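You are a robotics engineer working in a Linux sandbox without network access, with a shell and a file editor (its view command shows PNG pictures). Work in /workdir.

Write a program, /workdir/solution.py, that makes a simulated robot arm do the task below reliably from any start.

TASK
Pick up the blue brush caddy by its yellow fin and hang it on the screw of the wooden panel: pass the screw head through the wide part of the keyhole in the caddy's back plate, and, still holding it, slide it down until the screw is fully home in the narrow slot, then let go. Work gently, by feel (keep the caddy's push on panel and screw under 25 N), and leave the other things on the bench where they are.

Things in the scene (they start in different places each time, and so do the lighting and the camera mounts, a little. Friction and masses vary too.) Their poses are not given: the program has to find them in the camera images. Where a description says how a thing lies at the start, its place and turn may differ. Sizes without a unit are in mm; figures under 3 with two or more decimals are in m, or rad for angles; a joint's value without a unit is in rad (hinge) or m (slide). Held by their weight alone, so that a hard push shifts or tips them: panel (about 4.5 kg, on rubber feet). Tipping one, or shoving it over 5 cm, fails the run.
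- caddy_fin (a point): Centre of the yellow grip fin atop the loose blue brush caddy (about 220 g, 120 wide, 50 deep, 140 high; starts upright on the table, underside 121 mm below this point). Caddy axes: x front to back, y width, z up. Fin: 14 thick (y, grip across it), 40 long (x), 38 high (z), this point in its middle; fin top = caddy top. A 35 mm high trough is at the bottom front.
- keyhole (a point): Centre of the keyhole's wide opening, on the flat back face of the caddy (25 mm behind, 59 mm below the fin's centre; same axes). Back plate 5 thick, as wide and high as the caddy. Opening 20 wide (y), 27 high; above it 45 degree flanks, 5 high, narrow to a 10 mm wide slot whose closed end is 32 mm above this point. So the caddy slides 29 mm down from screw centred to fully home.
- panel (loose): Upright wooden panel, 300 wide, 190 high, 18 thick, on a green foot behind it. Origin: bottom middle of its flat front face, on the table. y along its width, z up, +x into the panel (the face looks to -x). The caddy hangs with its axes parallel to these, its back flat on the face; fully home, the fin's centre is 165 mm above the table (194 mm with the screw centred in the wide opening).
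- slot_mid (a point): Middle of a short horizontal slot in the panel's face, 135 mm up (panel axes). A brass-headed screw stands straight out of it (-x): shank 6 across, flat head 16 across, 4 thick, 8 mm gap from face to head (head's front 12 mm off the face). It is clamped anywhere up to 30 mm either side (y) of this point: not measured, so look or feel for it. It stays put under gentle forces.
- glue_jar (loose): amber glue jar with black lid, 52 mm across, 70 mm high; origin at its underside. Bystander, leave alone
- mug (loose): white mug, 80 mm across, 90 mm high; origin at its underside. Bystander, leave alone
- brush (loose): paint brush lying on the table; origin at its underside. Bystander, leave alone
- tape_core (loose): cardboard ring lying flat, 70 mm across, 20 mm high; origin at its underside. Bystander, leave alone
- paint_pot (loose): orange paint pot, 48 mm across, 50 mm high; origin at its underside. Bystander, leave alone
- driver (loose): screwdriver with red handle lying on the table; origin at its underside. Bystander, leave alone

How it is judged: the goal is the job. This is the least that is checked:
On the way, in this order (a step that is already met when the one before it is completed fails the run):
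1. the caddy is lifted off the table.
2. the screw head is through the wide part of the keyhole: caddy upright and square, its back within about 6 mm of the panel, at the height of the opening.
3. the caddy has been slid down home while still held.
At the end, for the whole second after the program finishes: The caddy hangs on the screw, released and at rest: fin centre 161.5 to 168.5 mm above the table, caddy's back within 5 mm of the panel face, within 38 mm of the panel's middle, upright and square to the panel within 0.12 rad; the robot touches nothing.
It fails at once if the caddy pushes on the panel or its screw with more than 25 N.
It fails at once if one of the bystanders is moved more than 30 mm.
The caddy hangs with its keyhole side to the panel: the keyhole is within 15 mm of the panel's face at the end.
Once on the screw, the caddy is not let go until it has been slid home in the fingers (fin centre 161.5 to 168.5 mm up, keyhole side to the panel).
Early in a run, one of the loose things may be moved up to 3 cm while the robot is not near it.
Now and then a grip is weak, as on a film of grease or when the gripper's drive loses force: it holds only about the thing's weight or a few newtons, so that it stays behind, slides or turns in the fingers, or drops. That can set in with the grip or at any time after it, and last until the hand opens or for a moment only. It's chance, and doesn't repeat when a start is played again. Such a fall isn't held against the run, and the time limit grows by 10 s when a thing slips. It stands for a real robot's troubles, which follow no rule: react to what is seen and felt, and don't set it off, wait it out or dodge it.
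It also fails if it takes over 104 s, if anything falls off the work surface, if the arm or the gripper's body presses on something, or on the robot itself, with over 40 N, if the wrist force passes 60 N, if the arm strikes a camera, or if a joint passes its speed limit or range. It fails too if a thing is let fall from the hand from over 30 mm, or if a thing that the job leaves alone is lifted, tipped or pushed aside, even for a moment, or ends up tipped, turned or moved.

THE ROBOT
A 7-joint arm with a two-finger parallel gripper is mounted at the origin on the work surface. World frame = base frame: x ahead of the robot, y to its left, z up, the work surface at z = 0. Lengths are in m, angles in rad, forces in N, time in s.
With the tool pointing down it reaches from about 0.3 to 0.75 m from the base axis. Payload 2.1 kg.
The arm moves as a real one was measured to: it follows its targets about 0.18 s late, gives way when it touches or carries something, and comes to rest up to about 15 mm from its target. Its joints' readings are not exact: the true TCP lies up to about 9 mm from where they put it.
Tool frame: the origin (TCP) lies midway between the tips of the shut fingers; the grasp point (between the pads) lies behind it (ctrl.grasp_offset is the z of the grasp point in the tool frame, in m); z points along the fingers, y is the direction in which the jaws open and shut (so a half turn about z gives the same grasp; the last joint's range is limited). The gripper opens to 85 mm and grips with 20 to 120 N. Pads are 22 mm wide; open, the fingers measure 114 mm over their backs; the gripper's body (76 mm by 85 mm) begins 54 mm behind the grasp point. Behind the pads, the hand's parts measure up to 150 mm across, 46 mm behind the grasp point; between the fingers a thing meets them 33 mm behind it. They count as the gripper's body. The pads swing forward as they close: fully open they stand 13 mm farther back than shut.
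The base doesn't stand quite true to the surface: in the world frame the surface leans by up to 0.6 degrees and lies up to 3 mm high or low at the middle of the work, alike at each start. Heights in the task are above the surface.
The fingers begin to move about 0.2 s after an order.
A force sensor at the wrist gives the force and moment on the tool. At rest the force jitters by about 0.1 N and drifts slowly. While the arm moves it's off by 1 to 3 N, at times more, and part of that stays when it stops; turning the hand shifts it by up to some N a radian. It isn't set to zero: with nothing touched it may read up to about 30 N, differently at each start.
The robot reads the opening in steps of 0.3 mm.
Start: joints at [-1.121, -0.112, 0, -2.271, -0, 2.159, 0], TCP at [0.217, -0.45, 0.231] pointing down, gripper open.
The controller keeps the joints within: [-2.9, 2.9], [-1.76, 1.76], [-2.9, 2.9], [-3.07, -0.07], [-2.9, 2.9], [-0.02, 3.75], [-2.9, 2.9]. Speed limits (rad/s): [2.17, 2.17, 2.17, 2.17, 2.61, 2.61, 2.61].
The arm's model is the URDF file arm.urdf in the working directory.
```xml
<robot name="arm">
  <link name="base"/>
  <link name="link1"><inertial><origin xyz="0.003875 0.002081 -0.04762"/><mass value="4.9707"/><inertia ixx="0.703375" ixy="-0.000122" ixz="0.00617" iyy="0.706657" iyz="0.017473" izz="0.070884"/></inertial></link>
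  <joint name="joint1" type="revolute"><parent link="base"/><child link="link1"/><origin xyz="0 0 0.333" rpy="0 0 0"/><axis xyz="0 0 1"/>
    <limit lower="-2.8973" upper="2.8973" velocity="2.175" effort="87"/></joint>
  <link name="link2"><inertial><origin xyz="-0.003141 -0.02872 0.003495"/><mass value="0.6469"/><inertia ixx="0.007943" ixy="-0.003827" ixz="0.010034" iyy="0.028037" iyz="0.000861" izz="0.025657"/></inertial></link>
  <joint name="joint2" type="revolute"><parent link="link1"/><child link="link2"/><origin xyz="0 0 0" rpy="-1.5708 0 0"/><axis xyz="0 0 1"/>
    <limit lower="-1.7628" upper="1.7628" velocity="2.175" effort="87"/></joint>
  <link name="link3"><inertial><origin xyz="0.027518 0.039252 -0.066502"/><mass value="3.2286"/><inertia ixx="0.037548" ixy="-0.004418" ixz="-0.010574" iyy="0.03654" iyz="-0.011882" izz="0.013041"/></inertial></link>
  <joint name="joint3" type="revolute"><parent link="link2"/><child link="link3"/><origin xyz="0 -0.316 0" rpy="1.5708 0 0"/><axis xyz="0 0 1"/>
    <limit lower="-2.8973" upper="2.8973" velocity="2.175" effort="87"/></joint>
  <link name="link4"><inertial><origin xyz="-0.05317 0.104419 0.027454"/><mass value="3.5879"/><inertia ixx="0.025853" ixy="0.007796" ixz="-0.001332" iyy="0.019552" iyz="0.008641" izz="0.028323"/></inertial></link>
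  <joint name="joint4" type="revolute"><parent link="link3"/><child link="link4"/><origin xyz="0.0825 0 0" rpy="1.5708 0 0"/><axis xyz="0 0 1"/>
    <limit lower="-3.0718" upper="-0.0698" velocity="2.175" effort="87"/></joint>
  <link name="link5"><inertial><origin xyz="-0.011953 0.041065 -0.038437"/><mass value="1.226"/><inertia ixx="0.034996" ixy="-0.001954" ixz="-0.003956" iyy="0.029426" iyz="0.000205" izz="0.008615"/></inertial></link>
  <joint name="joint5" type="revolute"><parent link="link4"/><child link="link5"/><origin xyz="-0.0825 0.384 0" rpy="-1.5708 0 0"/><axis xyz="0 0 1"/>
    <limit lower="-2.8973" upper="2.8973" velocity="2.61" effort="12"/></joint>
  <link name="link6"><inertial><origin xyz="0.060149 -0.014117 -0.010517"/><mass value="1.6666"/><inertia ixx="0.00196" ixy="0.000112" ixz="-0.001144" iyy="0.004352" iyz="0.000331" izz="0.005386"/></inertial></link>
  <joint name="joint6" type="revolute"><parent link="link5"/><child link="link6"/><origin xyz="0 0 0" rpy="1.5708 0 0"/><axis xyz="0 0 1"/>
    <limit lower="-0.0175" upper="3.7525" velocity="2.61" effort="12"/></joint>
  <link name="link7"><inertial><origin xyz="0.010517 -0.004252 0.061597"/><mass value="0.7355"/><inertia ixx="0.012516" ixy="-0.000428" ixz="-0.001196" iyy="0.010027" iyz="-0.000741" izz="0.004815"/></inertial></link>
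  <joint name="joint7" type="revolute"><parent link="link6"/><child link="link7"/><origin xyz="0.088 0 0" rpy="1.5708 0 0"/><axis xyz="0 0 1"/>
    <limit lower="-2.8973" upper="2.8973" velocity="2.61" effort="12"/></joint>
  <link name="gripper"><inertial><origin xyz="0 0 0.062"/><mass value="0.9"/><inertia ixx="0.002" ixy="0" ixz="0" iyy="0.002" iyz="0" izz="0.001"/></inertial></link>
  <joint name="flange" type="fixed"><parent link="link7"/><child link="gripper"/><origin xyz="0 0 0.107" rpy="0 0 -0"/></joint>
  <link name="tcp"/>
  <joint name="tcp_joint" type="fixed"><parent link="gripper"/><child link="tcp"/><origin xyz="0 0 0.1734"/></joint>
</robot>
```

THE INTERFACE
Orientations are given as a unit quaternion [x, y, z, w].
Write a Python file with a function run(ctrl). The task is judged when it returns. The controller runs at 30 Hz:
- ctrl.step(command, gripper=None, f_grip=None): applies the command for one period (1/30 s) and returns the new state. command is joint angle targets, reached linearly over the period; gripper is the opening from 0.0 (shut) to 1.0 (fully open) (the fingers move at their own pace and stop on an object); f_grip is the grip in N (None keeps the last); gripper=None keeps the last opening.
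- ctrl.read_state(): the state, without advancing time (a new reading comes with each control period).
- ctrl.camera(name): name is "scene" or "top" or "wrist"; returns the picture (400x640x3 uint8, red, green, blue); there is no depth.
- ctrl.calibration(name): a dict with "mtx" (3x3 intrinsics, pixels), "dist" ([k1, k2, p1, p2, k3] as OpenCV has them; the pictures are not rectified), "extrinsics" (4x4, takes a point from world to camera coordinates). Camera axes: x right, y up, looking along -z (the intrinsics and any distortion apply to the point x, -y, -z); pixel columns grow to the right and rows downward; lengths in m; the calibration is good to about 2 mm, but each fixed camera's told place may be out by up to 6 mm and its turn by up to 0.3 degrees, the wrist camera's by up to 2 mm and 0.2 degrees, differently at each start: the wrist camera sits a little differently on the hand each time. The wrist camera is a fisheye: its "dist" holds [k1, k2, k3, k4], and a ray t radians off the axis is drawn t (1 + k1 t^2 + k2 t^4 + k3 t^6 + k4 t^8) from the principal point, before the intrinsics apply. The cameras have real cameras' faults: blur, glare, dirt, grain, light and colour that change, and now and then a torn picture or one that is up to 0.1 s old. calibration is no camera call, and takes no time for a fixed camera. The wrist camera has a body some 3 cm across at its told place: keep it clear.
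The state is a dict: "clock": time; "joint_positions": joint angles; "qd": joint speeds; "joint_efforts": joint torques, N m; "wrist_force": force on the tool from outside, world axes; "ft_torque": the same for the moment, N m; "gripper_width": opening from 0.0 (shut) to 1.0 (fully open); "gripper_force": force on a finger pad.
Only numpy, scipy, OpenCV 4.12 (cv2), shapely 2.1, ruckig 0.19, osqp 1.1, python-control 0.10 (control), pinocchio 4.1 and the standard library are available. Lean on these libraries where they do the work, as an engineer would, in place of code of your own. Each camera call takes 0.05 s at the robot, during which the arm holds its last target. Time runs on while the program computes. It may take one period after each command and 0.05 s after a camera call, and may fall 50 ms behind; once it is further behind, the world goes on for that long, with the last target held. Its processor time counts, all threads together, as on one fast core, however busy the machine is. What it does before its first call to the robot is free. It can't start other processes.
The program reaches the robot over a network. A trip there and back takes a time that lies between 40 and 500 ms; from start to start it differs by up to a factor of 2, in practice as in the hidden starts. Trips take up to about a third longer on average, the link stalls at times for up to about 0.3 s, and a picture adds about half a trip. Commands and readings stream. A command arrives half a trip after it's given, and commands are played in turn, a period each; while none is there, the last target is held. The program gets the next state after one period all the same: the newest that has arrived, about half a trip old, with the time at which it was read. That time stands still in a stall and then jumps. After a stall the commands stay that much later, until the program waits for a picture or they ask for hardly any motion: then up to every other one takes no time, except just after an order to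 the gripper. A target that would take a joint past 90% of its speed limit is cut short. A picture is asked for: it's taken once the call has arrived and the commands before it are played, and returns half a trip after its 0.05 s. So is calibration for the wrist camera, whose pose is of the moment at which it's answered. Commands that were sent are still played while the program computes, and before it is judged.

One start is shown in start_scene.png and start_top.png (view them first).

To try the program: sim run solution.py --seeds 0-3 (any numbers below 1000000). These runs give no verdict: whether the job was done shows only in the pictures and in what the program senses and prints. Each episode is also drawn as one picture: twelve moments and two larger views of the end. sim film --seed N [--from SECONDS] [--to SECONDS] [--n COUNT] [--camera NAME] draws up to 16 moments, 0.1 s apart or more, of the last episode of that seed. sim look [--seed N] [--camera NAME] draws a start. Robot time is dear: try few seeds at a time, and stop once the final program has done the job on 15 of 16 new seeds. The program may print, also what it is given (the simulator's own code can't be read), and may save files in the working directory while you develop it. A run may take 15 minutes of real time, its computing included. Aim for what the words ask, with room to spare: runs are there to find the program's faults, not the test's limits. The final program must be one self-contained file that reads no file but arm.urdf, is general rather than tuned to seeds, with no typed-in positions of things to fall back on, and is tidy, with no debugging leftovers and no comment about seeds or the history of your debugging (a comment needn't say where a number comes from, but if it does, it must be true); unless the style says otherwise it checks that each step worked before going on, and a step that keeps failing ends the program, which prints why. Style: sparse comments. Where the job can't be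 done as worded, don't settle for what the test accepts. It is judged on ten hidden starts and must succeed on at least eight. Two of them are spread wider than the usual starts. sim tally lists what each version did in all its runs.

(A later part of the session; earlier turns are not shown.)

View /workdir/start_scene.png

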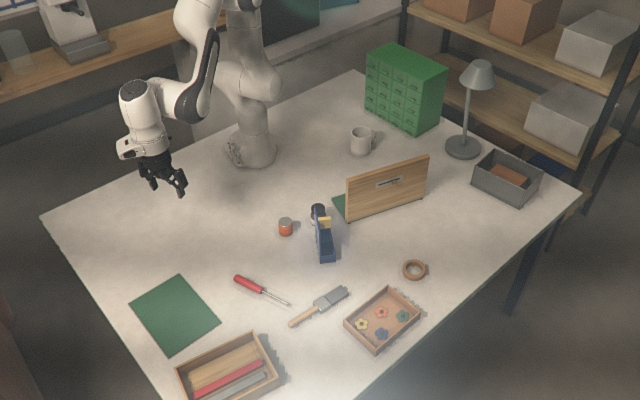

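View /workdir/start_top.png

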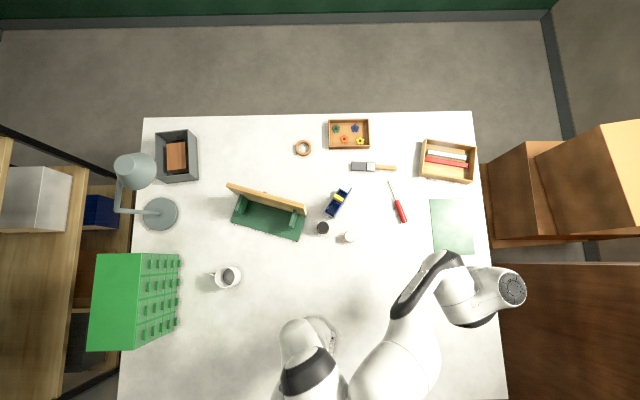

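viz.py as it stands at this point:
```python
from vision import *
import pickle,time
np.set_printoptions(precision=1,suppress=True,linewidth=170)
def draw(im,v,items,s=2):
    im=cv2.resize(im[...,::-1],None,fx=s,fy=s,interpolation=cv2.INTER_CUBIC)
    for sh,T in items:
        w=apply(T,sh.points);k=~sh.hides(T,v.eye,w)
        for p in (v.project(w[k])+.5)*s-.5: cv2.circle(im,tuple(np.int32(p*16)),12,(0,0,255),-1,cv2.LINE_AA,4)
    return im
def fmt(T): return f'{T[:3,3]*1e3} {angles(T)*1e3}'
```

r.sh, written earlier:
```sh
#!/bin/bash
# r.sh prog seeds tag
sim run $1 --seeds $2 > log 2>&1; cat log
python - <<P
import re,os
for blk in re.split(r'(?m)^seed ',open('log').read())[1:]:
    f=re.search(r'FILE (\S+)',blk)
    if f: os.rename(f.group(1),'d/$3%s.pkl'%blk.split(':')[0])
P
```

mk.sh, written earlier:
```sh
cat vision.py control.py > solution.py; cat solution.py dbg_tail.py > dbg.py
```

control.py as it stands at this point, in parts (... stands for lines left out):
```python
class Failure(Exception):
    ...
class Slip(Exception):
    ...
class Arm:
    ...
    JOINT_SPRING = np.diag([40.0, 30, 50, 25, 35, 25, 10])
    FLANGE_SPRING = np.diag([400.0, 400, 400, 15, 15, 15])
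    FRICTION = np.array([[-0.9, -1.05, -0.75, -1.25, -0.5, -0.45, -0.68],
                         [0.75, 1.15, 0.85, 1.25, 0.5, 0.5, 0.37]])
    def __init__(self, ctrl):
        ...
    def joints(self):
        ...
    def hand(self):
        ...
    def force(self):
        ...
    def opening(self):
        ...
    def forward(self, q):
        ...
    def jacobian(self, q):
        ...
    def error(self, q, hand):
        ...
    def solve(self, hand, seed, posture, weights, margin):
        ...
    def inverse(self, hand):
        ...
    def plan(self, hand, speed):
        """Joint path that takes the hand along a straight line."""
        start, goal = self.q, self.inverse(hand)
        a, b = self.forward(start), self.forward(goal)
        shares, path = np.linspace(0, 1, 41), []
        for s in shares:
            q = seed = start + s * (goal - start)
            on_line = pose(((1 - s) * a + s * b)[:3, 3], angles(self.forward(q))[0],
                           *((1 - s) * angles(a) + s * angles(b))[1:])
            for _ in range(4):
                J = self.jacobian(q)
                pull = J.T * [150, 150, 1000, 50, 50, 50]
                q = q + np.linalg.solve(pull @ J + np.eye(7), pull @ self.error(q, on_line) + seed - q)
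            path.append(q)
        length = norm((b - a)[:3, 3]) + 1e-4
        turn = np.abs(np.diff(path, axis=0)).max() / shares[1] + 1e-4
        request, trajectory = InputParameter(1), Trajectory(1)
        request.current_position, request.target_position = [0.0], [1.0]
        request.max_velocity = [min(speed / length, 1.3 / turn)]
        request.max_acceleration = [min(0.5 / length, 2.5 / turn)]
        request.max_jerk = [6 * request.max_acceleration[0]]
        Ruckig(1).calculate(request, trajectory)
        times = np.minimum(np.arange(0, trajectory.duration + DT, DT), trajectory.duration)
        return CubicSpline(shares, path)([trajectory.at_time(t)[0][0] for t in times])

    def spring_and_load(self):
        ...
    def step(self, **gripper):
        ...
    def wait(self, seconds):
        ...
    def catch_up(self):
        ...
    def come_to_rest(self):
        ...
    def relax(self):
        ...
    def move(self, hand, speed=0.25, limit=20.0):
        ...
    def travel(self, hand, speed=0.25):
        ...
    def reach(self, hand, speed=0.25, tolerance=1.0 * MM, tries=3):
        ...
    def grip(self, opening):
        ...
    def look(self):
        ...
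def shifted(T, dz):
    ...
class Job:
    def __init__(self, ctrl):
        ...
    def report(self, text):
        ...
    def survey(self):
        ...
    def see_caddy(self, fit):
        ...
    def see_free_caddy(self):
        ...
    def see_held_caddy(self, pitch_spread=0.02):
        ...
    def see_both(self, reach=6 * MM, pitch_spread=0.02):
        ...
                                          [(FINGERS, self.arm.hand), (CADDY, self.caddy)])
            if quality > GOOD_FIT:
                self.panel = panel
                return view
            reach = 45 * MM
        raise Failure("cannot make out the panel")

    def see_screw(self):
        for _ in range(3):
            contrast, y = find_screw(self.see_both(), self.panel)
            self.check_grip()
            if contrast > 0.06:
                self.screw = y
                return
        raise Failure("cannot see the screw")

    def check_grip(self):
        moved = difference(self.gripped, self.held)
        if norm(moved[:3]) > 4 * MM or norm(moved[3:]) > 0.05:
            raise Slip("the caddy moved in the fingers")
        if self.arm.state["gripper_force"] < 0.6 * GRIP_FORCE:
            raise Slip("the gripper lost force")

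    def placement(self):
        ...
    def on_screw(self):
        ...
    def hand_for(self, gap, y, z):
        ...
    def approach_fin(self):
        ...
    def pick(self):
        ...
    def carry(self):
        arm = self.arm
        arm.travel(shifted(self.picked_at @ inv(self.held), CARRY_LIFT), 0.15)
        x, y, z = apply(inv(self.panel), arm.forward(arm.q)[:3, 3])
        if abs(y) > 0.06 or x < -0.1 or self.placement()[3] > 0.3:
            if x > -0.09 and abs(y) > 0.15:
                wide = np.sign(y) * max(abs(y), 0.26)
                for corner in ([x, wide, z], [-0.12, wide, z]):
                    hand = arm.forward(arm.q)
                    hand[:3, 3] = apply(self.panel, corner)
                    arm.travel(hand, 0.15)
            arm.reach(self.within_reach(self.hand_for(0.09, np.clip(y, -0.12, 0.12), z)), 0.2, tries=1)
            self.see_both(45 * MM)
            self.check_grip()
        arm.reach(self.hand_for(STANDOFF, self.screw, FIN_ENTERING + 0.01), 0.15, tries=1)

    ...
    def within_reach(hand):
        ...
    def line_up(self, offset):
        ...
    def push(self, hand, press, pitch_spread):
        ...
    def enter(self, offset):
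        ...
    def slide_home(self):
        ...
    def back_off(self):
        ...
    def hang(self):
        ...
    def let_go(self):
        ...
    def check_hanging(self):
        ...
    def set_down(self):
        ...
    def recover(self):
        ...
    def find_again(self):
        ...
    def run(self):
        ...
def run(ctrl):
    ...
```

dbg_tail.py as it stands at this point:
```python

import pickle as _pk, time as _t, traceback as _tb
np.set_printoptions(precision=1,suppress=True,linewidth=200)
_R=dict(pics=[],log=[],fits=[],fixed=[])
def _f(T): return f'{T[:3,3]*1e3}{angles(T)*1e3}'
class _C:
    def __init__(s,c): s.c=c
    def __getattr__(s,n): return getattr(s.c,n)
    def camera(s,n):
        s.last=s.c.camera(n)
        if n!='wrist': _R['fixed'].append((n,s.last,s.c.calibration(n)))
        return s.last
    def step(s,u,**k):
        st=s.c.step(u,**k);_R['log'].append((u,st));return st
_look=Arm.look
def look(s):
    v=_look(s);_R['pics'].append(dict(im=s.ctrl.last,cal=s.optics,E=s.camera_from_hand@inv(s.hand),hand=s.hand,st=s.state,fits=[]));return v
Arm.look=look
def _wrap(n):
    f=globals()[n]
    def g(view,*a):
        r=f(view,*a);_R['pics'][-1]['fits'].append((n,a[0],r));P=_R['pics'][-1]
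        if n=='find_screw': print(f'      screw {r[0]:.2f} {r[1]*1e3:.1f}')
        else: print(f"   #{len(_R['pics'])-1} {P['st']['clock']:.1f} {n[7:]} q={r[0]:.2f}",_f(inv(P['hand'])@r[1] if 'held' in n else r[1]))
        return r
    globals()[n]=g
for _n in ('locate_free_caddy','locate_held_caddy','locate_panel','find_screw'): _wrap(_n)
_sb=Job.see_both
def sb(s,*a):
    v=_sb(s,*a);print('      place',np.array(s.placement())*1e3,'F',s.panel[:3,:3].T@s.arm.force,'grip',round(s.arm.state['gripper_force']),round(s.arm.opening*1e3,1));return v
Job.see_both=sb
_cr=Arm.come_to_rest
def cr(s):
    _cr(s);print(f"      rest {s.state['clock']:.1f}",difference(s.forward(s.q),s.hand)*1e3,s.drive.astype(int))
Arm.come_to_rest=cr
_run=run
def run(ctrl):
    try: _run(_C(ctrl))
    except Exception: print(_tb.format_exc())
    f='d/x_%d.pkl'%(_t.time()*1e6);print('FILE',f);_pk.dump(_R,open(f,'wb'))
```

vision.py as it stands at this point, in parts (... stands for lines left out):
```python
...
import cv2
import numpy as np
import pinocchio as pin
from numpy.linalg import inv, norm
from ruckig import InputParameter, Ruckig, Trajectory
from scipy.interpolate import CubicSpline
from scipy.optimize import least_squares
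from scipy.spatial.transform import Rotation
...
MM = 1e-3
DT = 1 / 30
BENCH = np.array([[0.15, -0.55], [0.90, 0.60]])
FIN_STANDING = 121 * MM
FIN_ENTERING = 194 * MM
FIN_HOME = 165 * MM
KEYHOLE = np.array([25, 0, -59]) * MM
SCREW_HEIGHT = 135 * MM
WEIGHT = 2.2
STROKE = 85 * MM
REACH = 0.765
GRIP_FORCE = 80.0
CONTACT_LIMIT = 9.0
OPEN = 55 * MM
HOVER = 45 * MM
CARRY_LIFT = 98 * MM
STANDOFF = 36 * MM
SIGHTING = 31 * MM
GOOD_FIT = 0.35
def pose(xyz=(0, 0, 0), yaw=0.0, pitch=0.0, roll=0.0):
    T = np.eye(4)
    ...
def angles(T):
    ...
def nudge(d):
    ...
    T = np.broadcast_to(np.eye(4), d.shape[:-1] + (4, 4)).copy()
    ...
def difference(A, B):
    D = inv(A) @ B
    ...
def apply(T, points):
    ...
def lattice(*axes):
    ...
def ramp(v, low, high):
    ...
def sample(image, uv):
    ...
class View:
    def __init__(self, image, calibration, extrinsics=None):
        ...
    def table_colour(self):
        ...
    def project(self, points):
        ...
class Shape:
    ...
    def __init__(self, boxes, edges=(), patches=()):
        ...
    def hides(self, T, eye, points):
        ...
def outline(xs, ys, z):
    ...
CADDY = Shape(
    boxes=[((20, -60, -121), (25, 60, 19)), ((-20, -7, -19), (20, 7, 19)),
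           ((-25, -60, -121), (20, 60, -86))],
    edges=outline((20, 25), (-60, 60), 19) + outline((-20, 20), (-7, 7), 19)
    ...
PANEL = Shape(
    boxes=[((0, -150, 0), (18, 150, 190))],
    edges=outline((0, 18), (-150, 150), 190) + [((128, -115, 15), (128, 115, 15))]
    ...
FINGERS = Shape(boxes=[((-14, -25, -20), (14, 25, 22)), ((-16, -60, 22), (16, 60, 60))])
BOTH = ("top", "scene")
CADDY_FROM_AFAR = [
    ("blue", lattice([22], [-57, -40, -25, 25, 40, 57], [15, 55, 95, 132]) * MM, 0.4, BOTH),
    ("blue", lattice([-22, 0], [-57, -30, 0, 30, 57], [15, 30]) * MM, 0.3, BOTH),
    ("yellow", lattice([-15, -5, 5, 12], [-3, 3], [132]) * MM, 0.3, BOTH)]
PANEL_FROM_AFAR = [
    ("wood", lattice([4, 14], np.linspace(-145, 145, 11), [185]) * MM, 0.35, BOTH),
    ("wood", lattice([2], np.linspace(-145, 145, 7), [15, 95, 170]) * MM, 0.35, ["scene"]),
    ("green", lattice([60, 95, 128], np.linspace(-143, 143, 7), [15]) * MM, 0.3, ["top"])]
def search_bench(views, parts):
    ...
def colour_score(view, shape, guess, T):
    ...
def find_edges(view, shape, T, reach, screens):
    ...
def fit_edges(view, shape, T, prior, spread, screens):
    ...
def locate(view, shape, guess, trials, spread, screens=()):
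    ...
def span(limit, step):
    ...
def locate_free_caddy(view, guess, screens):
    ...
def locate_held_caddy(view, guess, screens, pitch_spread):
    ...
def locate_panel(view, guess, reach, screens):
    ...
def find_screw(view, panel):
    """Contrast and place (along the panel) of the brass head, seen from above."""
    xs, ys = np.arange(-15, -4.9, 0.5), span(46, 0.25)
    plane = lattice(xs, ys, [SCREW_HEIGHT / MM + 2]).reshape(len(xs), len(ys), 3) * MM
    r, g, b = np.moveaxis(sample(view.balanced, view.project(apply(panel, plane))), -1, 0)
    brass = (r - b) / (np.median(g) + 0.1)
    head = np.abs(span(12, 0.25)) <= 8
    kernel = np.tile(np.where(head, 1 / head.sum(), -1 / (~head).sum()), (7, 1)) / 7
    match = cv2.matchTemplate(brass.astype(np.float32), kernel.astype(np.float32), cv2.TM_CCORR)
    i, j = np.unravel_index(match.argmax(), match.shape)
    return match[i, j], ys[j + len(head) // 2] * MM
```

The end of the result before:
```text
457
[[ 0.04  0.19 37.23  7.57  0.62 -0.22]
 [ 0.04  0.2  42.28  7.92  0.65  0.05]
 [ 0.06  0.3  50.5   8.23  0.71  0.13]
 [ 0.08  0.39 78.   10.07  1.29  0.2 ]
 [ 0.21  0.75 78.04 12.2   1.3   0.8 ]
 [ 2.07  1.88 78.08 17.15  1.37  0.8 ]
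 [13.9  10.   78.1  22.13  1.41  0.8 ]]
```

```bash
cd /workdir; cat >> t6.py <<'E'
E
sed -i 's/^print(n)/    if out[-1][5]<.04 or dev>.003 or out[-1][3]>16: print(np.array(out[-1]),T[:2,3],angles(T)[0]-np.arctan2(y,x),P[:2,3],*[p[-1] for p in rec],sep="\\n ")\nprint(n)/' t6.py; OMP_NUM_THREADS=1 python t6.py | head -90
```

```text
[ 0.12  0.33 49.04 20.47  1.41  0.2 ]
 [ 0.46 -0.23]
 -0.0697012680521667
 [0.66 0.09]
 [-2.   -0.47  1.45 -2.24  0.55  2.11  2.7 ]
 [-2.15 -0.64  1.62 -2.27  0.78  2.14  2.67]
 [-2.22 -0.79  1.71 -2.27  0.98  2.13  2.56]
 [-2.06 -0.7   1.46 -2.22  0.77  1.99  2.66]
 [-2.06 -0.7   1.46 -2.22  0.77  1.99  2.66]
 [-0.95  0.94  0.98 -1.13 -0.75  1.73 -2.7 ]
 [-0.08  0.71 -0.   -1.18 -0.    1.88  0.18]
 [ 0.1   0.63 -0.   -1.35 -0.    1.97  0.35]
[ 4.16  1.9  73.37 11.07  1.3   0.19]
 [ 0.48 -0.13]
 0.32110308839463875
 [0.44 0.26]
 [-0.34 -0.1   0.08 -2.33  0.01  2.24  2.7 ]
 [-1.77 -0.12  1.51 -2.39  0.17  2.37  2.7 ]
 [-2.   -0.49  1.76 -2.37  0.7   2.34  2.33]
 [-1.75 -0.64  1.38 -2.29  0.72  2.03  2.3 ]
 [ 0.22  0.03 -0.   -2.19 -0.    2.22  0.47]
 [ 0.46  0.11 -0.   -2.13 -0.    2.24  0.7 ]
[ 0.23  0.52 46.64 17.47  1.38 -0.16]
 [ 0.47 -0.2 ]
 -0.10534020292904012
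 [0.58 0.12]
 [ 1.04 -0.31 -1.39 -2.27 -0.37  2.18 -2.7 ]
 [ 1.27 -0.52 -1.63 -2.3  -0.67  2.21 -2.56]
 [ 1.36 -0.69 -1.74 -2.3  -0.89  2.2  -2.43]
 [ 1.17 -0.65 -1.45 -2.23 -0.73  2.02 -2.51]
 [ 1.17 -0.65 -1.45 -2.23 -0.73  2.02 -2.51]
 [-0.91  0.65  0.78 -1.48 -0.48  1.93 -2.7 ]
 [-0.02  0.45 -0.   -1.59 -0.    2.04  0.09]
 [ 0.17  0.37 -0.   -1.75 -0.    2.12  0.29]
[ 0.14  0.34 75.06 22.13  1.38  0.2 ]
 [ 0.46 -0.23]
 0.1245517068189757
 [0.62 0.24]
 [-1.99 -0.39  1.46 -2.24  0.46  2.14  2.7 ]
 [-2.16 -0.58  1.64 -2.27  0.73  2.17  2.51]
 [-2.23 -0.74  1.74 -2.27  0.94  2.16  2.39]
 [-2.06 -0.65  1.47 -2.21  0.73  2.01  2.49]
 [-2.06 -0.65  1.47 -2.21  0.73  2.01  2.49]
 [-2.43 -0.98  1.62 -1.83  1.01  1.75  2.43]
 [ 0.12  0.48 -0.   -1.55 -0.    2.03  0.5 ]
 [ 0.31  0.57 -0.   -1.44 -0.    2.01  0.68]
[ 0.15  0.38 58.04 16.37  1.33 -0.22]
 [ 0.48 -0.16]
 0.035898929579114336
 [0.57 0.13]
 [-1.84 -0.42  1.44 -2.25  0.5   2.13  2.7 ]
 [-2.   -0.6   1.62 -2.28  0.74  2.16  2.58]
 [-2.08 -0.75  1.72 -2.28  0.95  2.16  2.46]
 [-1.91 -0.68  1.45 -2.22  0.75  2.    2.57]
 [-1.91 -0.68  1.45 -2.22  0.75  2.    2.57]
 [ 0.73  0.62 -1.24 -1.84  0.64  1.98  2.7 ]
 [-0.03  0.32 -0.   -1.79 -0.    2.11  0.29]
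 [ 0.17  0.33 -0.   -1.82 -0.    2.15  0.49]
[ 0.13  0.33 72.79 18.47  1.4   0.2 ]
 [ 0.51 -0.09]
 0.14420051800327494
 [0.65 0.22]
 [-1.71 -0.43  1.46 -2.24  0.51  2.13  2.7 ]
 [-1.87 -0.61  1.63 -2.27  0.75  2.16  2.47]
 [-1.95 -0.76  1.73 -2.27  0.95  2.15  2.36]
 [-1.78 -0.67  1.46 -2.22  0.75  2.    2.46]
 [-1.78 -0.67  1.46 -2.22  0.75  2.    2.46]
 [-1.95 -0.76  1.55 -2.1   0.83  1.93  2.4 ]
 [ 0.08  0.41 -0.   -1.66 -0.    2.06  0.77]
 [ 0.25  0.61 -0.   -1.37 -0.    1.98  0.94]
[ 0.34  0.81 39.09 16.63  1.36  0.2 ]
 [ 0.49 -0.05]
 -0.15792495603761972
 [0.57 0.31]
 [ 1.31 -0.42 -1.35 -2.3  -0.49  2.14 -2.7 ]
 [ 1.5  -0.49 -1.57 -2.34 -0.64  2.23 -2.53]
 [ 1.62 -0.67 -1.71 -2.34 -0.88  2.22 -2.38]
 [ 1.43 -0.7  -1.4  -2.27 -0.77  1.99 -2.43]
 [ 1.43 -0.7  -1.4  -2.27 -0.77  1.99 -2.43]
 [ 1.61 -0.82 -1.52 -2.1  -0.88  1.89 -2.41]
 [ 0.24  0.33 -0.   -1.77 -0.    2.1   0.63]
 [ 0.43  0.47 -0.   -1.6  -0.    2.07  0.82]
[ 0.04  0.23 60.63 16.9   1.3   0.1 ]
 [ 0.51 -0.21]
 0.008096696175423634
 [0.66 0.3 ]
 [ 0.93  0.39 -1.4  -2.1   0.46  2.12  2.7 ]
 [ 0.86  0.58 -1.34 -2.13  0.69  2.15  2.66]
 [ 0.82  0.73 -1.28 -2.13  0.88  2.16  2.56]
 [ 0.93  0.41 -1.41 -2.1   0.48  2.12  2.8 ]
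```

```bash
cd /workdir; python - <<'E'
s=open('control.py').read()
a=s.index("            if x > -0.09 and");b=s.index("            arm.reach(self.within_reach")
s=s[:a]+'''            if x > -0.08 and abs(y) > 0.15:
                past_end = np.sign(y) * max(abs(y), 0.26)
                arm.travel(self.within_reach(self.hand_for(0.08, past_end, z)), 0.2)
'''+s[b:]
s=s.replace('''            path.append(q)
        length''','''            path.append(q)
        if np.any(path < self.model.lowerPositionLimit) or np.any(path > self.model.upperPositionLimit):
            raise Failure("the path leaves a joint's range")
        length''')
open('control.py','w').write(s)
E
sh mk.sh; OMP_NUM_THREADS=1 python t6.py | grep -A9 -E "fail|^4[0-9][0-9]$" | tail -30; ./r.sh dbg.py 6,9,10,11 b >/dev/null; cat > f.sh <<'E'
grep -vE "rest|drawn|FILE|printed|held_caddy q=0.[6-9]|panel q=0.[6-9]|free_caddy q=0.[6-9]" ${1:-log} | cut -c1-130
E
sh f.sh
```

```text
457
[[ 0.04  0.19 33.02  7.57  0.62  0.04]
 [ 0.04  0.2  41.74  7.92  0.66  0.06]
 [ 0.06  0.3  52.23  8.17  0.72  0.13]
 [ 0.08  0.39 78.   10.07  1.29  0.2 ]
 [ 0.21  0.75 78.04 12.4   1.3   0.8 ]
 [ 2.07  1.88 78.08 13.8   1.33  0.8 ]
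 [13.9  10.   78.1  18.83  1.38  0.8 ]]
seed 6: ran (28.26 s, 1.3 s of it while the program computed)
  peaks (forces smoothed over 0.04 s; joint_speed as a share of its limit): {'wrist_N': 4.24, 'joint_speed': 0.56}
     13.6 s  caddy lifted
          place [ 85.7 121.4 225.9  16.3] F [ 7.1 -4.1 -1.3] grip 78 13.1
          place [ 34.4   2.  200.7  15.3] F [ 7.3 -4.1 -1.1] grip 78 13.1
          screw 0.07 28.2
          place [ 32.8  29.9 192.3   7.1] F [ 7.2 -4.6 -1.3] grip 78 13.1
          screw 0.17 30.2
    Traceback (most recent call last):
      File "/workdir/dbg.py", line 879, in run
        try: _run(_C(ctrl))
             ~~~~^^^^^^^^^^
      File "/workdir/dbg.py", line 839, in run
        Job(ctrl).run()
        ~~~~~~~~~~~~~^^
      File "/workdir/dbg.py", line 826, in run
        self.hang()
        ~~~~~~~~~^^
      File "/workdir/dbg.py", line 748, in hang
        if self.enter(offset):
           ~~~~~~~~~~^^^^^^^^
      File "/workdir/dbg.py", line 720, in enter
        gap = self.push(self.hand_for(-1 * MM, self.screw + offset, FIN_ENTERING), [2, 0, 0], 0.01)[0]
              ~~~~~~~~~^^^^^^^^^^^^^^^^^^^^^^^^^^^^^^^^^^^^^^^^^^^^^^^^^^^^^^^^^^^^^^^^^^^^^^^^^^^^
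      File "/workdir/dbg.py", line 715, in push
        self.see_both(pitch_spread=pitch_spread)
        ~~~~~~~~~~~~~^^^^^^^^^^^^^^^^^^^^^^^^^^^
    TypeError: sb() got an unexpected keyword argument 'pitch_spread'
    
seed 9: ran (21.84 s, 1.19 s of it while the program computed)
  peaks (forces smoothed over 0.04 s; joint_speed as a share of its limit): {'wrist_N': 3.44, 'joint_speed': 0.42}
      9.6 s  caddy lifted
          place [ 89.3 122.1 225.   28. ] F [ 2.3  3.1 -6.4] grip 78 13.1
          place [ 34.7   1.1 201.1   3.8] F [ 2.   2.8 -6.1] grip 78 13.1
          screw 0.22 11.8
          place [ 34.7  11.3 193.6   0.7] F [ 2.2  3.  -6.3] grip 78 13.1
          screw 0.27 12.0
    Traceback (most recent call last):
      File "/workdir/dbg.py", line 879, in run
        try: _run(_C(ctrl))
             ~~~~^^^^^^^^^^
      File "/workdir/dbg.py", line 839, in run
        Job(ctrl).run()
        ~~~~~~~~~~~~~^^
      File "/workdir/dbg.py", line 826, in run
        self.hang()
        ~~~~~~~~~^^
      File "/workdir/dbg.py", line 748, in hang
        if self.enter(offset):
           ~~~~~~~~~~^^^^^^^^
      File "/workdir/dbg.py", line 720, in enter
        gap = self.push(self.hand_for(-1 * MM, self.screw + offset, FIN_ENTERING), [2, 0, 0], 0.01)[0]
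              ~~~~~~~~~^^^^^^^^^^^^^^^^^^^^^^^^^^^^^^^^^^^^^^^^^^^^^^^^^^^^^^^^^^^^^^^^^^^^^^^^^^^^
      File "/workdir/dbg.py", line 715, in push
        self.see_both(pitch_spread=pitch_spread)
        ~~~~~~~~~~~~~^^^^^^^^^^^^^^^^^^^^^^^^^^^
    TypeError: sb() got an unexpected keyword argument 'pitch_spread'
    
seed 10: ran (25.07 s, 1.11 s of it while the program computed)
  peaks (forces smoothed over 0.04 s; joint_speed as a share of its limit): {'wrist_N': 3.26, 'joint_speed': 0.49}
     10.5 s  caddy lifted
          place [111.4 104.4 223.9  55.6] F [ 5.1 -8.2  3.7] grip 78 13.1
          place [ 37.4   3.4 200.   14.9] F [ 5.1 -8.2  4. ] grip 78 13.1
          screw 0.37 0.0
          place [ 33.2  -1.3 193.1   5.1] F [ 5.  -8.2  3.9] grip 78 13.1
          screw 0.39 0.0
    Traceback (most recent call last):
      File "/workdir/dbg.py", line 879, in run
        try: _run(_C(ctrl))
             ~~~~^^^^^^^^^^
      File "/workdir/dbg.py", line 839, in run
        Job(ctrl).run()
        ~~~~~~~~~~~~~^^
      File "/workdir/dbg.py", line 826, in run
        self.hang()
        ~~~~~~~~~^^
      File "/workdir/dbg.py", line 748, in hang
        if self.enter(offset):
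           ~~~~~~~~~~^^^^^^^^
      File "/workdir/dbg.py", line 720, in enter
        gap = self.push(self.hand_for(-1 * MM, self.screw + offset, FIN_ENTERING), [2, 0, 0], 0.01)[0]
              ~~~~~~~~~^^^^^^^^^^^^^^^^^^^^^^^^^^^^^^^^^^^^^^^^^^^^^^^^^^^^^^^^^^^^^^^^^^^^^^^^^^^^
      File "/workdir/dbg.py", line 715, in push
        self.see_both(pitch_spread=pitch_spread)
        ~~~~~~~~~~~~~^^^^^^^^^^^^^^^^^^^^^^^^^^^
    TypeError: sb() got an unexpected keyword argument 'pitch_spread'
    
seed 11: ran (24.9 s, 1.21 s of it while the program computed)
  peaks (forces smoothed over 0.04 s; joint_speed as a share of its limit): {'wrist_N': 3.7, 'joint_speed': 0.36}
     10.6 s  caddy lifted
          place [ 79.1 129.7 223.6  52.2] F [ 5.   1.2 -5.4] grip 79 13.1
          place [ 35.4   3.1 201.4   5.3] F [ 5.2  1.4 -5.4] grip 79 13.1
          screw 0.26 -21.5
          place [ 30.4 -22.7 192.9   7.4] F [ 4.8  1.5 -5.5] grip 79 13.1
          screw 0.29 -23.5
    Traceback (most recent call last):
      File "/workdir/dbg.py", line 879, in run
        try: _run(_C(ctrl))
             ~~~~^^^^^^^^^^
      File "/workdir/dbg.py", line 839, in run
        Job(ctrl).run()
        ~~~~~~~~~~~~~^^
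      File "/workdir/dbg.py", line 826, in run
        self.hang()
        ~~~~~~~~~^^
      File "/workdir/dbg.py", line 748, in hang
        if self.enter(offset):
           ~~~~~~~~~~^^^^^^^^
      File "/workdir/dbg.py", line 720, in enter
        gap = self.push(self.hand_for(-1 * MM, self.screw + offset, FIN_ENTERING), [2, 0, 0], 0.01)[0]
              ~~~~~~~~~^^^^^^^^^^^^^^^^^^^^^^^^^^^^^^^^^^^^^^^^^^^^^^^^^^^^^^^^^^^^^^^^^^^^^^^^^^^^
      File "/workdir/dbg.py", line 715, in push
        self.see_both(pitch_spread=pitch_spread)
        ~~~~~~~~~~~~~^^^^^^^^^^^^^^^^^^^^^^^^^^^
    TypeError: sb() got an unexpected keyword argument 'pitch_spread'
    
4 run
```

```bash
cd /workdir; sed -i 's/def sb(s,\*a):/def sb(s,*a,**k):/; s/v=_sb(s,\*a);/v=_sb(s,*a,**k);/' dbg_tail.py; cat > t7.py <<'E'
from viz import *
import glob,sys
o=[]
for f in sorted(glob.glob('d/%s*.pkl'%sys.argv[1])):
    R=pickle.load(open(f,'rb'));W0=None
    for i,P in enumerate(R['pics']):
        F={n:(g,r) for n,g,r in P['fits']}
        if 'find_screw' in F:
            T=F['find_screw'][0];v=View(P['im'],P['cal'],P['E']);c,y=find_screw(v,T)[:2]
            W=apply(T,[-.01,y,.135]);T0=T if W0 is None else T0;W0=W
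            print(f,i,round(float(c),2),round(y*1e3,1),'in first frame',apply(inv(T0),W)*1e3,'roll',angles(T)[2].round(4),'eye',apply(inv(T),v.eye)*1e3)
            pl=lattice(np.arange(2,-22,-.25),np.arange(y*1e3+25,y*1e3-25,-.25),[137]).reshape(96,-1,3)*MM
            im=np.clip(sample(P['im'],v.project(apply(T,pl)))*1.6,0,255).astype(np.uint8)[...,::-1].copy();im=im[:,:200]
            im[70:,[68,132]]=(0,0,255);cv2.putText(im,f'{f[2:-4]} {i}',(2,92),0,.4,(0,255,255));o.append(im)
while len(o)%8:o.append(o[0]*0)
cv2.imwrite('m.png',np.vstack([np.hstack(o[i:i+8]) for i in range(0,len(o),8)]))
E
OMP_NUM_THREADS=1 python t7.py b
```

View /workdir/m.png

```text
d/b0.pkl 14 0.28 19.0 in first frame [-10.  19. 135.] roll 0.0121 eye [  8.6 -16.4 330.8]
d/b0.pkl 15 0.26 18.0 in first frame [ -9.4  18.9 135. ] roll -0.0007 eye [  5.9  -4.5 316.9]
d/b1.pkl 7 0.33 -12.0 in first frame [-10. -12. 135.] roll 0.0167 eye [  7.6 -20.2 331.1]
d/b1.pkl 8 0.31 -12.2 in first frame [-10.  -12.2 136.1] roll 0.0165 eye [  8.1 -32.8 316.6]
d/b10.pkl 6 0.37 0.0 in first frame [-10.   0. 135.] roll 0.0045 eye [  8.  -17.8 322.4]
d/b10.pkl 7 0.39 0.0 in first frame [ -9.8  -0.  135.4] roll 0.0049 eye [ 10.7 -21.2 316. ]
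d/b11.pkl 6 0.26 -21.5 in first frame [-10.  -21.5 135. ] roll 0.0005 eye [  7.2 -15.3 325.7]
d/b11.pkl 7 0.29 -23.5 in first frame [-10.1 -22.2 136.2] roll -0.0049 eye [ 11.9 -42.7 317. ]
d/b2.pkl 6 0.24 4.5 in first frame [-10.    4.5 135. ] roll -0.0058 eye [ 10.9 -18.  331.3]
d/b2.pkl 7 0.31 4.2 in first frame [ -9.6   4.2 135.5] roll -0.0082 eye [  9.6 -14.6 317.1]
d/b2.pkl 21 0.28 4.5 in first frame [-10.1   4.3 135.2] roll -0.0026 eye [  5.1 -20.  330.9]
d/b2.pkl 22 0.25 4.2 in first frame [ -9.6   4.5 135.3] roll -0.0076 eye [  8.8 -16.3 317.8]
d/b3.pkl 7 0.44 -25.8 in first frame [-10.  -25.7 135. ] roll 0.0061 eye [  8.9 -20.4 331.7]
d/b3.pkl 8 0.54 -28.0 in first frame [-10.  -26.2 136. ] roll 0.0005 eye [ 10.4 -47.3 318.7]
d/b4.pkl 7 0.33 5.5 in first frame [-10.    5.5 135. ] roll 0.0008 eye [  9.2 -17.  331.4]
d/b4.pkl 8 0.32 5.5 in first frame [ -9.7   5.4 135.3] roll 0.0001 eye [  6.2 -15.6 317.9]
d/b5.pkl 6 0.41 -27.0 in first frame [-10. -27. 135.] roll 0.0081 eye [  9.5 -13.8 333.1]
d/b5.pkl 7 0.42 -27.8 in first frame [-10.2 -27.3 135.5] roll 0.014 eye [  9.7 -46.5 318.2]
d/b6.pkl 7 0.07 28.2 in first frame [-10.   28.2 135. ] roll 0.0045 eye [  9.6 -14.5 325. ]
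d/b6.pkl 8 0.17 30.2 in first frame [ -9.7  28.7 135.2] roll 0.0108 eye [  9.5  12.1 316.9]
d/b7.pkl 6 0.32 -12.5 in first frame [-10.  -12.5 135. ] roll 0.0028 eye [  8.6 -17.7 335.4]
d/b7.pkl 7 0.31 -14.2 in first frame [ -9.8 -12.8 135.9] roll -0.0061 eye [  8.1 -34.9 320. ]
d/b8.pkl 6 0.32 21.5 in first frame [-10.   21.5 135. ] roll 0.0089 eye [  8.9 -16.9 334.1]
d/b8.pkl 14 0.36 21.0 in first frame [-10.5  21.7 135.2] roll 0.0071 eye [ -0.1 -23.6 335.1]
d/b8.pkl 15 0.33 23.0 in first frame [ -9.7  22.  135.2] roll 0.0121 eye [  3.5   4.6 321.6]
d/b9.pkl 6 0.22 11.8 in first frame [-10.   11.7 135. ] roll -0.0018 eye [  9.5 -18.1 325. ]
d/b9.pkl 7 0.27 12.0 in first frame [ -9.8  11.4 135.1] roll 0.0002 eye [  9.5  -7.3 317.6]
```

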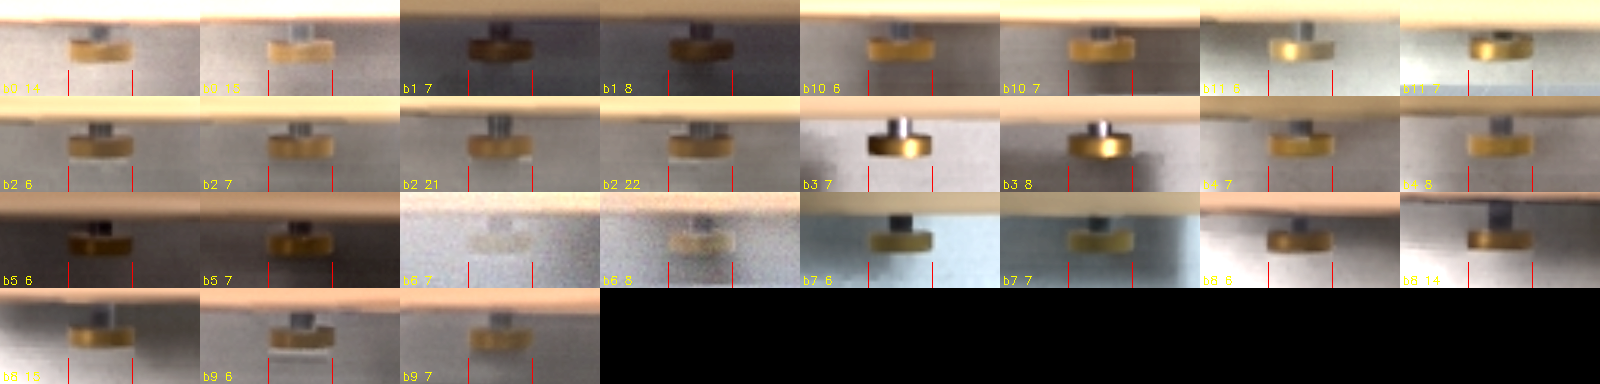

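```bash
cd /workdir; python - <<'E'
s=open('vision.py').read()
s=s.replace('''    return match[i, j], ys[j + len(head) // 2] * MM
''','''    places = ys[len(head) // 2:-(len(head) // 2)]
    rival = match[i, np.abs(places - places[j]) > 14].max()
    return match[i, j] / max(rival, 0.012), places[j] * MM
''').replace('"""Contrast and place (along the panel) of the brass head, seen from above."""','"""How far the brass head stands out, seen from above, and its place along the panel."""').replace("span(46, 0.25)","span(48, 0.25)")
open('vision.py','w').write(s)
s=open('control.py').read()
a=s.index("    def see_screw");b=s.index("    def check_grip")
s=s[:a]+'''    def see_screw(self):
        for sidestep in (0, 0, 0.02, -0.02):
            if sidestep:
                self.arm.reach(self.hand_for(STANDOFF + 0.01, self.screw + sidestep, FIN_ENTERING), 0.08, tries=1)
            prominence, y = find_screw(self.see_both(), self.panel)
            self.check_grip()
            if prominence > 2.5:
                self.screw = y
                return
        raise Failure("cannot see the screw")

'''+s[b:]
open('control.py','w').write(s)
E
sh mk.sh; OMP_NUM_THREADS=1 python t7.py b | cut -c1-24 | paste - - - -;  ./r.sh dbg.py 6,11-17 c >/dev/null; sh f.sh
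```

```text
d/b0.pkl 14 23.17 19.0 i	d/b0.pkl 15 19.6 18.0 in	d/b1.pkl 7 27.11 -12.0 i	d/b1.pkl 8 25.96 -12.2 i
d/b10.pkl 6 30.67 0.0 in	d/b10.pkl 7 32.53 0.0 in	d/b11.pkl 6 21.29 -21.5 	d/b11.pkl 7 23.84 -23.5 
d/b2.pkl 6 14.96 4.5 in 	d/b2.pkl 7 19.1 4.2 in f	d/b2.pkl 21 13.13 4.5 in	d/b2.pkl 22 11.28 4.2 in
d/b3.pkl 7 36.79 -25.8 i	d/b3.pkl 8 44.93 -28.0 i	d/b4.pkl 7 27.01 5.5 in 	d/b4.pkl 8 26.31 5.5 in 
d/b5.pkl 6 33.52 -27.0 i	d/b5.pkl 7 34.85 -27.8 i	d/b6.pkl 7 5.48 28.2 in 	d/b6.pkl 8 9.52 30.2 in 
d/b7.pkl 6 26.55 -12.5 i	d/b7.pkl 7 16.48 -14.2 i	d/b8.pkl 6 25.55 21.5 in	d/b8.pkl 14 23.57 21.0 i
d/b8.pkl 15 26.62 23.0 i	d/b9.pkl 6 18.47 11.8 in	d/b9.pkl 7 22.61 12.0 in	
seed 6: ran (33.99 s, 1.57 s of it while the program computed)
  peaks (forces smoothed over 0.04 s; joint_speed as a share of its limit): {'wrist_N': 4.03, 'joint_speed': 0.56}
     13.6 s  caddy lifted
          place [ 85.8 121.4 226.2  16.1] F [ 7.1 -4.1 -1.2] grip 78 13.1
          place [ 34.4   2.1 200.7  15. ] F [ 7.3 -4.1 -1.1] grip 78 13.1
          screw 5.76 28.2
          place [ 32.8  29.8 192.2   7.9] F [ 7.4 -4.6 -1.2] grip 78 13.1
          screw 10.25 30.2
          place [  0.6  31.  193.    6.4] F [ 4.3 -3.9 -1.1] grip 78 13.1
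     27.1 s  screw head through the keyhole
          place [  1.1  30.9 165.3   1.4] F [ 6.  -3.8  3.5] grip 79 13.1
     29.5 s  gap 1.1 mm, fin at 165.3 mm, screw bears 4.3 N
     32.5 s  hanging: gap 0.7 mm, fin at 166.5 mm, skew 0.001 rad
seed 11: ran (29.17 s, 1.38 s of it while the program computed)
  peaks (forces smoothed over 0.04 s; joint_speed as a share of its limit): {'wrist_N': 3.73, 'joint_speed': 0.36}
     10.6 s  caddy lifted
          place [ 79.1 129.7 223.7  51.9] F [ 4.9  1.3 -5.3] grip 79 13.1
          place [ 35.5   3.2 201.6   6.5] F [ 5.2  1.4 -5.4] grip 79 13.1
          screw 21.16 -21.5
          place [ 30.3 -22.9 192.4   7. ] F [ 4.7  1.5 -5.4] grip 79 13.1
          screw 23.92 -23.5
          place [  0.3 -22.7 194.6   9.9] F [ 2.4  1.5 -5.3] grip 79 13.1
     22.4 s  screw head through the keyhole
          place [  1.6 -22.3 164.5   4.8] F [ 4.2  1.8 -1.1] grip 79 13.1
     24.9 s  gap 1.6 mm, fin at 164.5 mm, screw bears 4.5 N
     27.7 s  hanging: gap 0.6 mm, fin at 166.8 mm, skew 0.008 rad
seed 12: ran (47.94 s, 2.09 s of it while the program computed)
  peaks (forces smoothed over 0.04 s; joint_speed as a share of its limit): {'wrist_N': 3.95, 'joint_speed': 0.49}
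     11.3 s  caddy lifted
          place [ 95.  117.5 220.1  39.7] F [ 3.6 -6.6 -3.7] grip 82 12.5
     16.2 s  the caddy moved in the fingers
       #6 23.3 free_caddy q=0.59 [658.8 206.2 131.5][2418.9   16.5  -24.5]
     29.4 s  caddy lifted
          place [ 36.6   2.1 201.4   7.8] F [ 3.1 -6.6 -3.3] grip 78 13.1
          screw 21.67 -9.8
          place [ 29.6  -6.6 195.5   4.7] F [ 3.4 -6.6 -3.7] grip 78 13.1
          screw 21.16 -10.5
          place [ 31.5 -10.4 193.8   3.1] F [ 3.  -6.7 -3.5] grip 78 13.1
          screw 22.63 -10.8
          place [  0.4 -10.  193.3   6.1] F [ 0.3 -6.3 -3.6] grip 78 13.1
     40.8 s  screw head through the keyhole
          place [  1.2 -10.2 165.6   5.2] F [ 2.  -6.5  0.4] grip 79 13.1
     43.3 s  gap 1.2 mm, fin at 165.6 mm, screw bears 3.8 N
     46.3 s  hanging: gap 0.7 mm, fin at 166.8 mm, skew 0.007 rad
seed 13: ran (31.04 s, 1.48 s of it while the program computed)
  peaks (forces smoothed over 0.04 s; joint_speed as a share of its limit): {'wrist_N': 3.6, 'joint_speed': 0.49}
     10.0 s  caddy lifted
          place [ 63.8 113.3 223.1  18.9] F [ 8.7 -9.1  1.4] grip 79 13.1
          place [ 34.1   2.8 202.7   2.5] F [ 8.8 -9.3  1.6] grip 79 13.1
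          screw 31.40 -27.0
          place [ 30.5 -27.9 192.1   5.4] F [ 9.  -8.9  1.4] grip 79 13.1
          screw 25.51 -28.5
          place [  0.8 -27.7 194.1  10.9] F [ 6.4 -8.6  1.2] grip 79 13.1
     24.3 s  screw head through the keyhole
          place [  2.  -27.4 164.9   3.7] F [ 7.7 -8.9  5.4] grip 80 13.1
     26.7 s  gap 2.0 mm, fin at 164.9 mm, screw bears 3.7 N
     29.6 s  hanging: gap 0.8 mm, fin at 165.4 mm, skew 0.008 rad
seed 14: ran (32.57 s, 1.38 s of it while the program computed)
  peaks (forces smoothed over 0.04 s; joint_speed as a share of its limit): {'wrist_N': 3.77, 'joint_speed': 0.49}
     10.8 s  caddy lifted
          place [ 91.  119.3 224.5  22.6] F [-2.9 -3.4 -4.2] grip 79 13.1
          place [ 36.6   4.1 199.2   9.3] F [-2.3 -3.7 -4.4] grip 79 13.1
          screw 22.31 7.5
          place [ 32.8   7.7 193.6   4.8] F [-2.7 -3.9 -4.2] grip 79 13.1
          screw 21.93 7.8
          place [ -0.1   7.3 193.4  17.5] F [-4.9 -3.8 -4.3] grip 79 13.1
     25.3 s  screw head through the keyhole
          place [  1.7   9.3 165.8   8.8] F [-3.9 -3.8 -0.1] grip 79 13.1
     27.8 s  gap 1.7 mm, fin at 165.8 mm, screw bears 4.2 N
     31.1 s  hanging: gap 0.7 mm, fin at 166.8 mm, skew 0.016 rad
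seed 15: ran (29.04 s, 1.39 s of it while the program computed)
  peaks (forces smoothed over 0.04 s; joint_speed as a share of its limit): {'wrist_N': 3.55, 'joint_speed': 0.5}
      9.9 s  caddy lifted
          place [ 87.9 109.  224.4  31.2] F [-0.1  1.8  0.8] grip 78 13.1
          place [ 34.6   3.  201.3   4.9] F [0.1 1.9 0.6] grip 78 13.1
          screw 21.74 3.3
          place [ 31.    1.3 194.    4.1] F [-0.1  1.9  1.2] grip 78 13.1
          screw 22.31 2.8
          place [  0.7   4.3 193.1   7. ] F [-3.   2.4  0.7] grip 78 13.1
     22.4 s  screw head through the keyhole
          place [  1.5   4.9 165.    4.6] F [-0.4  2.3  4.7] grip 79 13.1
     24.9 s  gap 1.5 mm, fin at 165.0 mm, screw bears 4.1 N
     27.6 s  hanging: gap 0.5 mm, fin at 167.1 mm, skew 0.005 rad
seed 16: ran (30.28 s, 1.42 s of it while the program computed)
  peaks (forces smoothed over 0.04 s; joint_speed as a share of its limit): {'wrist_N': 4.66, 'joint_speed': 0.48}
     10.5 s  caddy lifted
          place [ 88.6 127.9 225.9  28.2] F [-3.3 -1.2  1.5] grip 79 13.1
          place [ 36.1   1.9 199.5   5.9] F [-3.2 -1.4  1.8] grip 79 13.1
          screw 29.69 6.2
          place [ 34.6   4.5 194.6   5.9] F [-3.5 -1.5  1.8] grip 79 13.1
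          screw 31.82 6.5
          place [  0.1   8.3 193.6  11.1] F [-5.8 -0.9  1.8] grip 79 13.1
     23.4 s  screw head through the keyhole
          place [  1.7   7.2 165.9   2.9] F [-4.1 -0.8  6.2] grip 79 13.1
     25.9 s  gap 1.7 mm, fin at 165.9 mm, screw bears 4.6 N
     28.8 s  hanging: gap 0.9 mm, fin at 167.4 mm, skew 0.003 rad
seed 17: ran (32.27 s, 1.43 s of it while the program computed)
  peaks (forces smoothed over 0.04 s; joint_speed as a share of its limit): {'wrist_N': 4.64, 'joint_speed': 0.5}
      9.8 s  caddy lifted
          place [ 76.2 138.2 223.4  22.4] F [-5.1 -5.  -5.1] grip 78 13.1
          place [ 35.1   1.4 199.    9.6] F [-5.  -5.1 -5. ] grip 78 13.1
          screw 36.14 -18.5
          place [ 30.2 -20.1 192.4   5.3] F [-5.3 -4.8 -5.3] grip 78 13.1
          screw 33.70 -19.8
          place [  0.5 -19.7 194.3  10.6] F [-7.7 -5.2 -4.8] grip 78 13.1
     25.5 s  screw head through the keyhole
          place [  1.4 -19.5 164.4   5. ] F [-6.5 -4.8 -0.6] grip 79 13.1
     27.9 s  gap 1.4 mm, fin at 164.4 mm, screw bears 4.4 N
     30.8 s  hanging: gap 0.6 mm, fin at 167.4 mm, skew 0.006 rad
8 run
```

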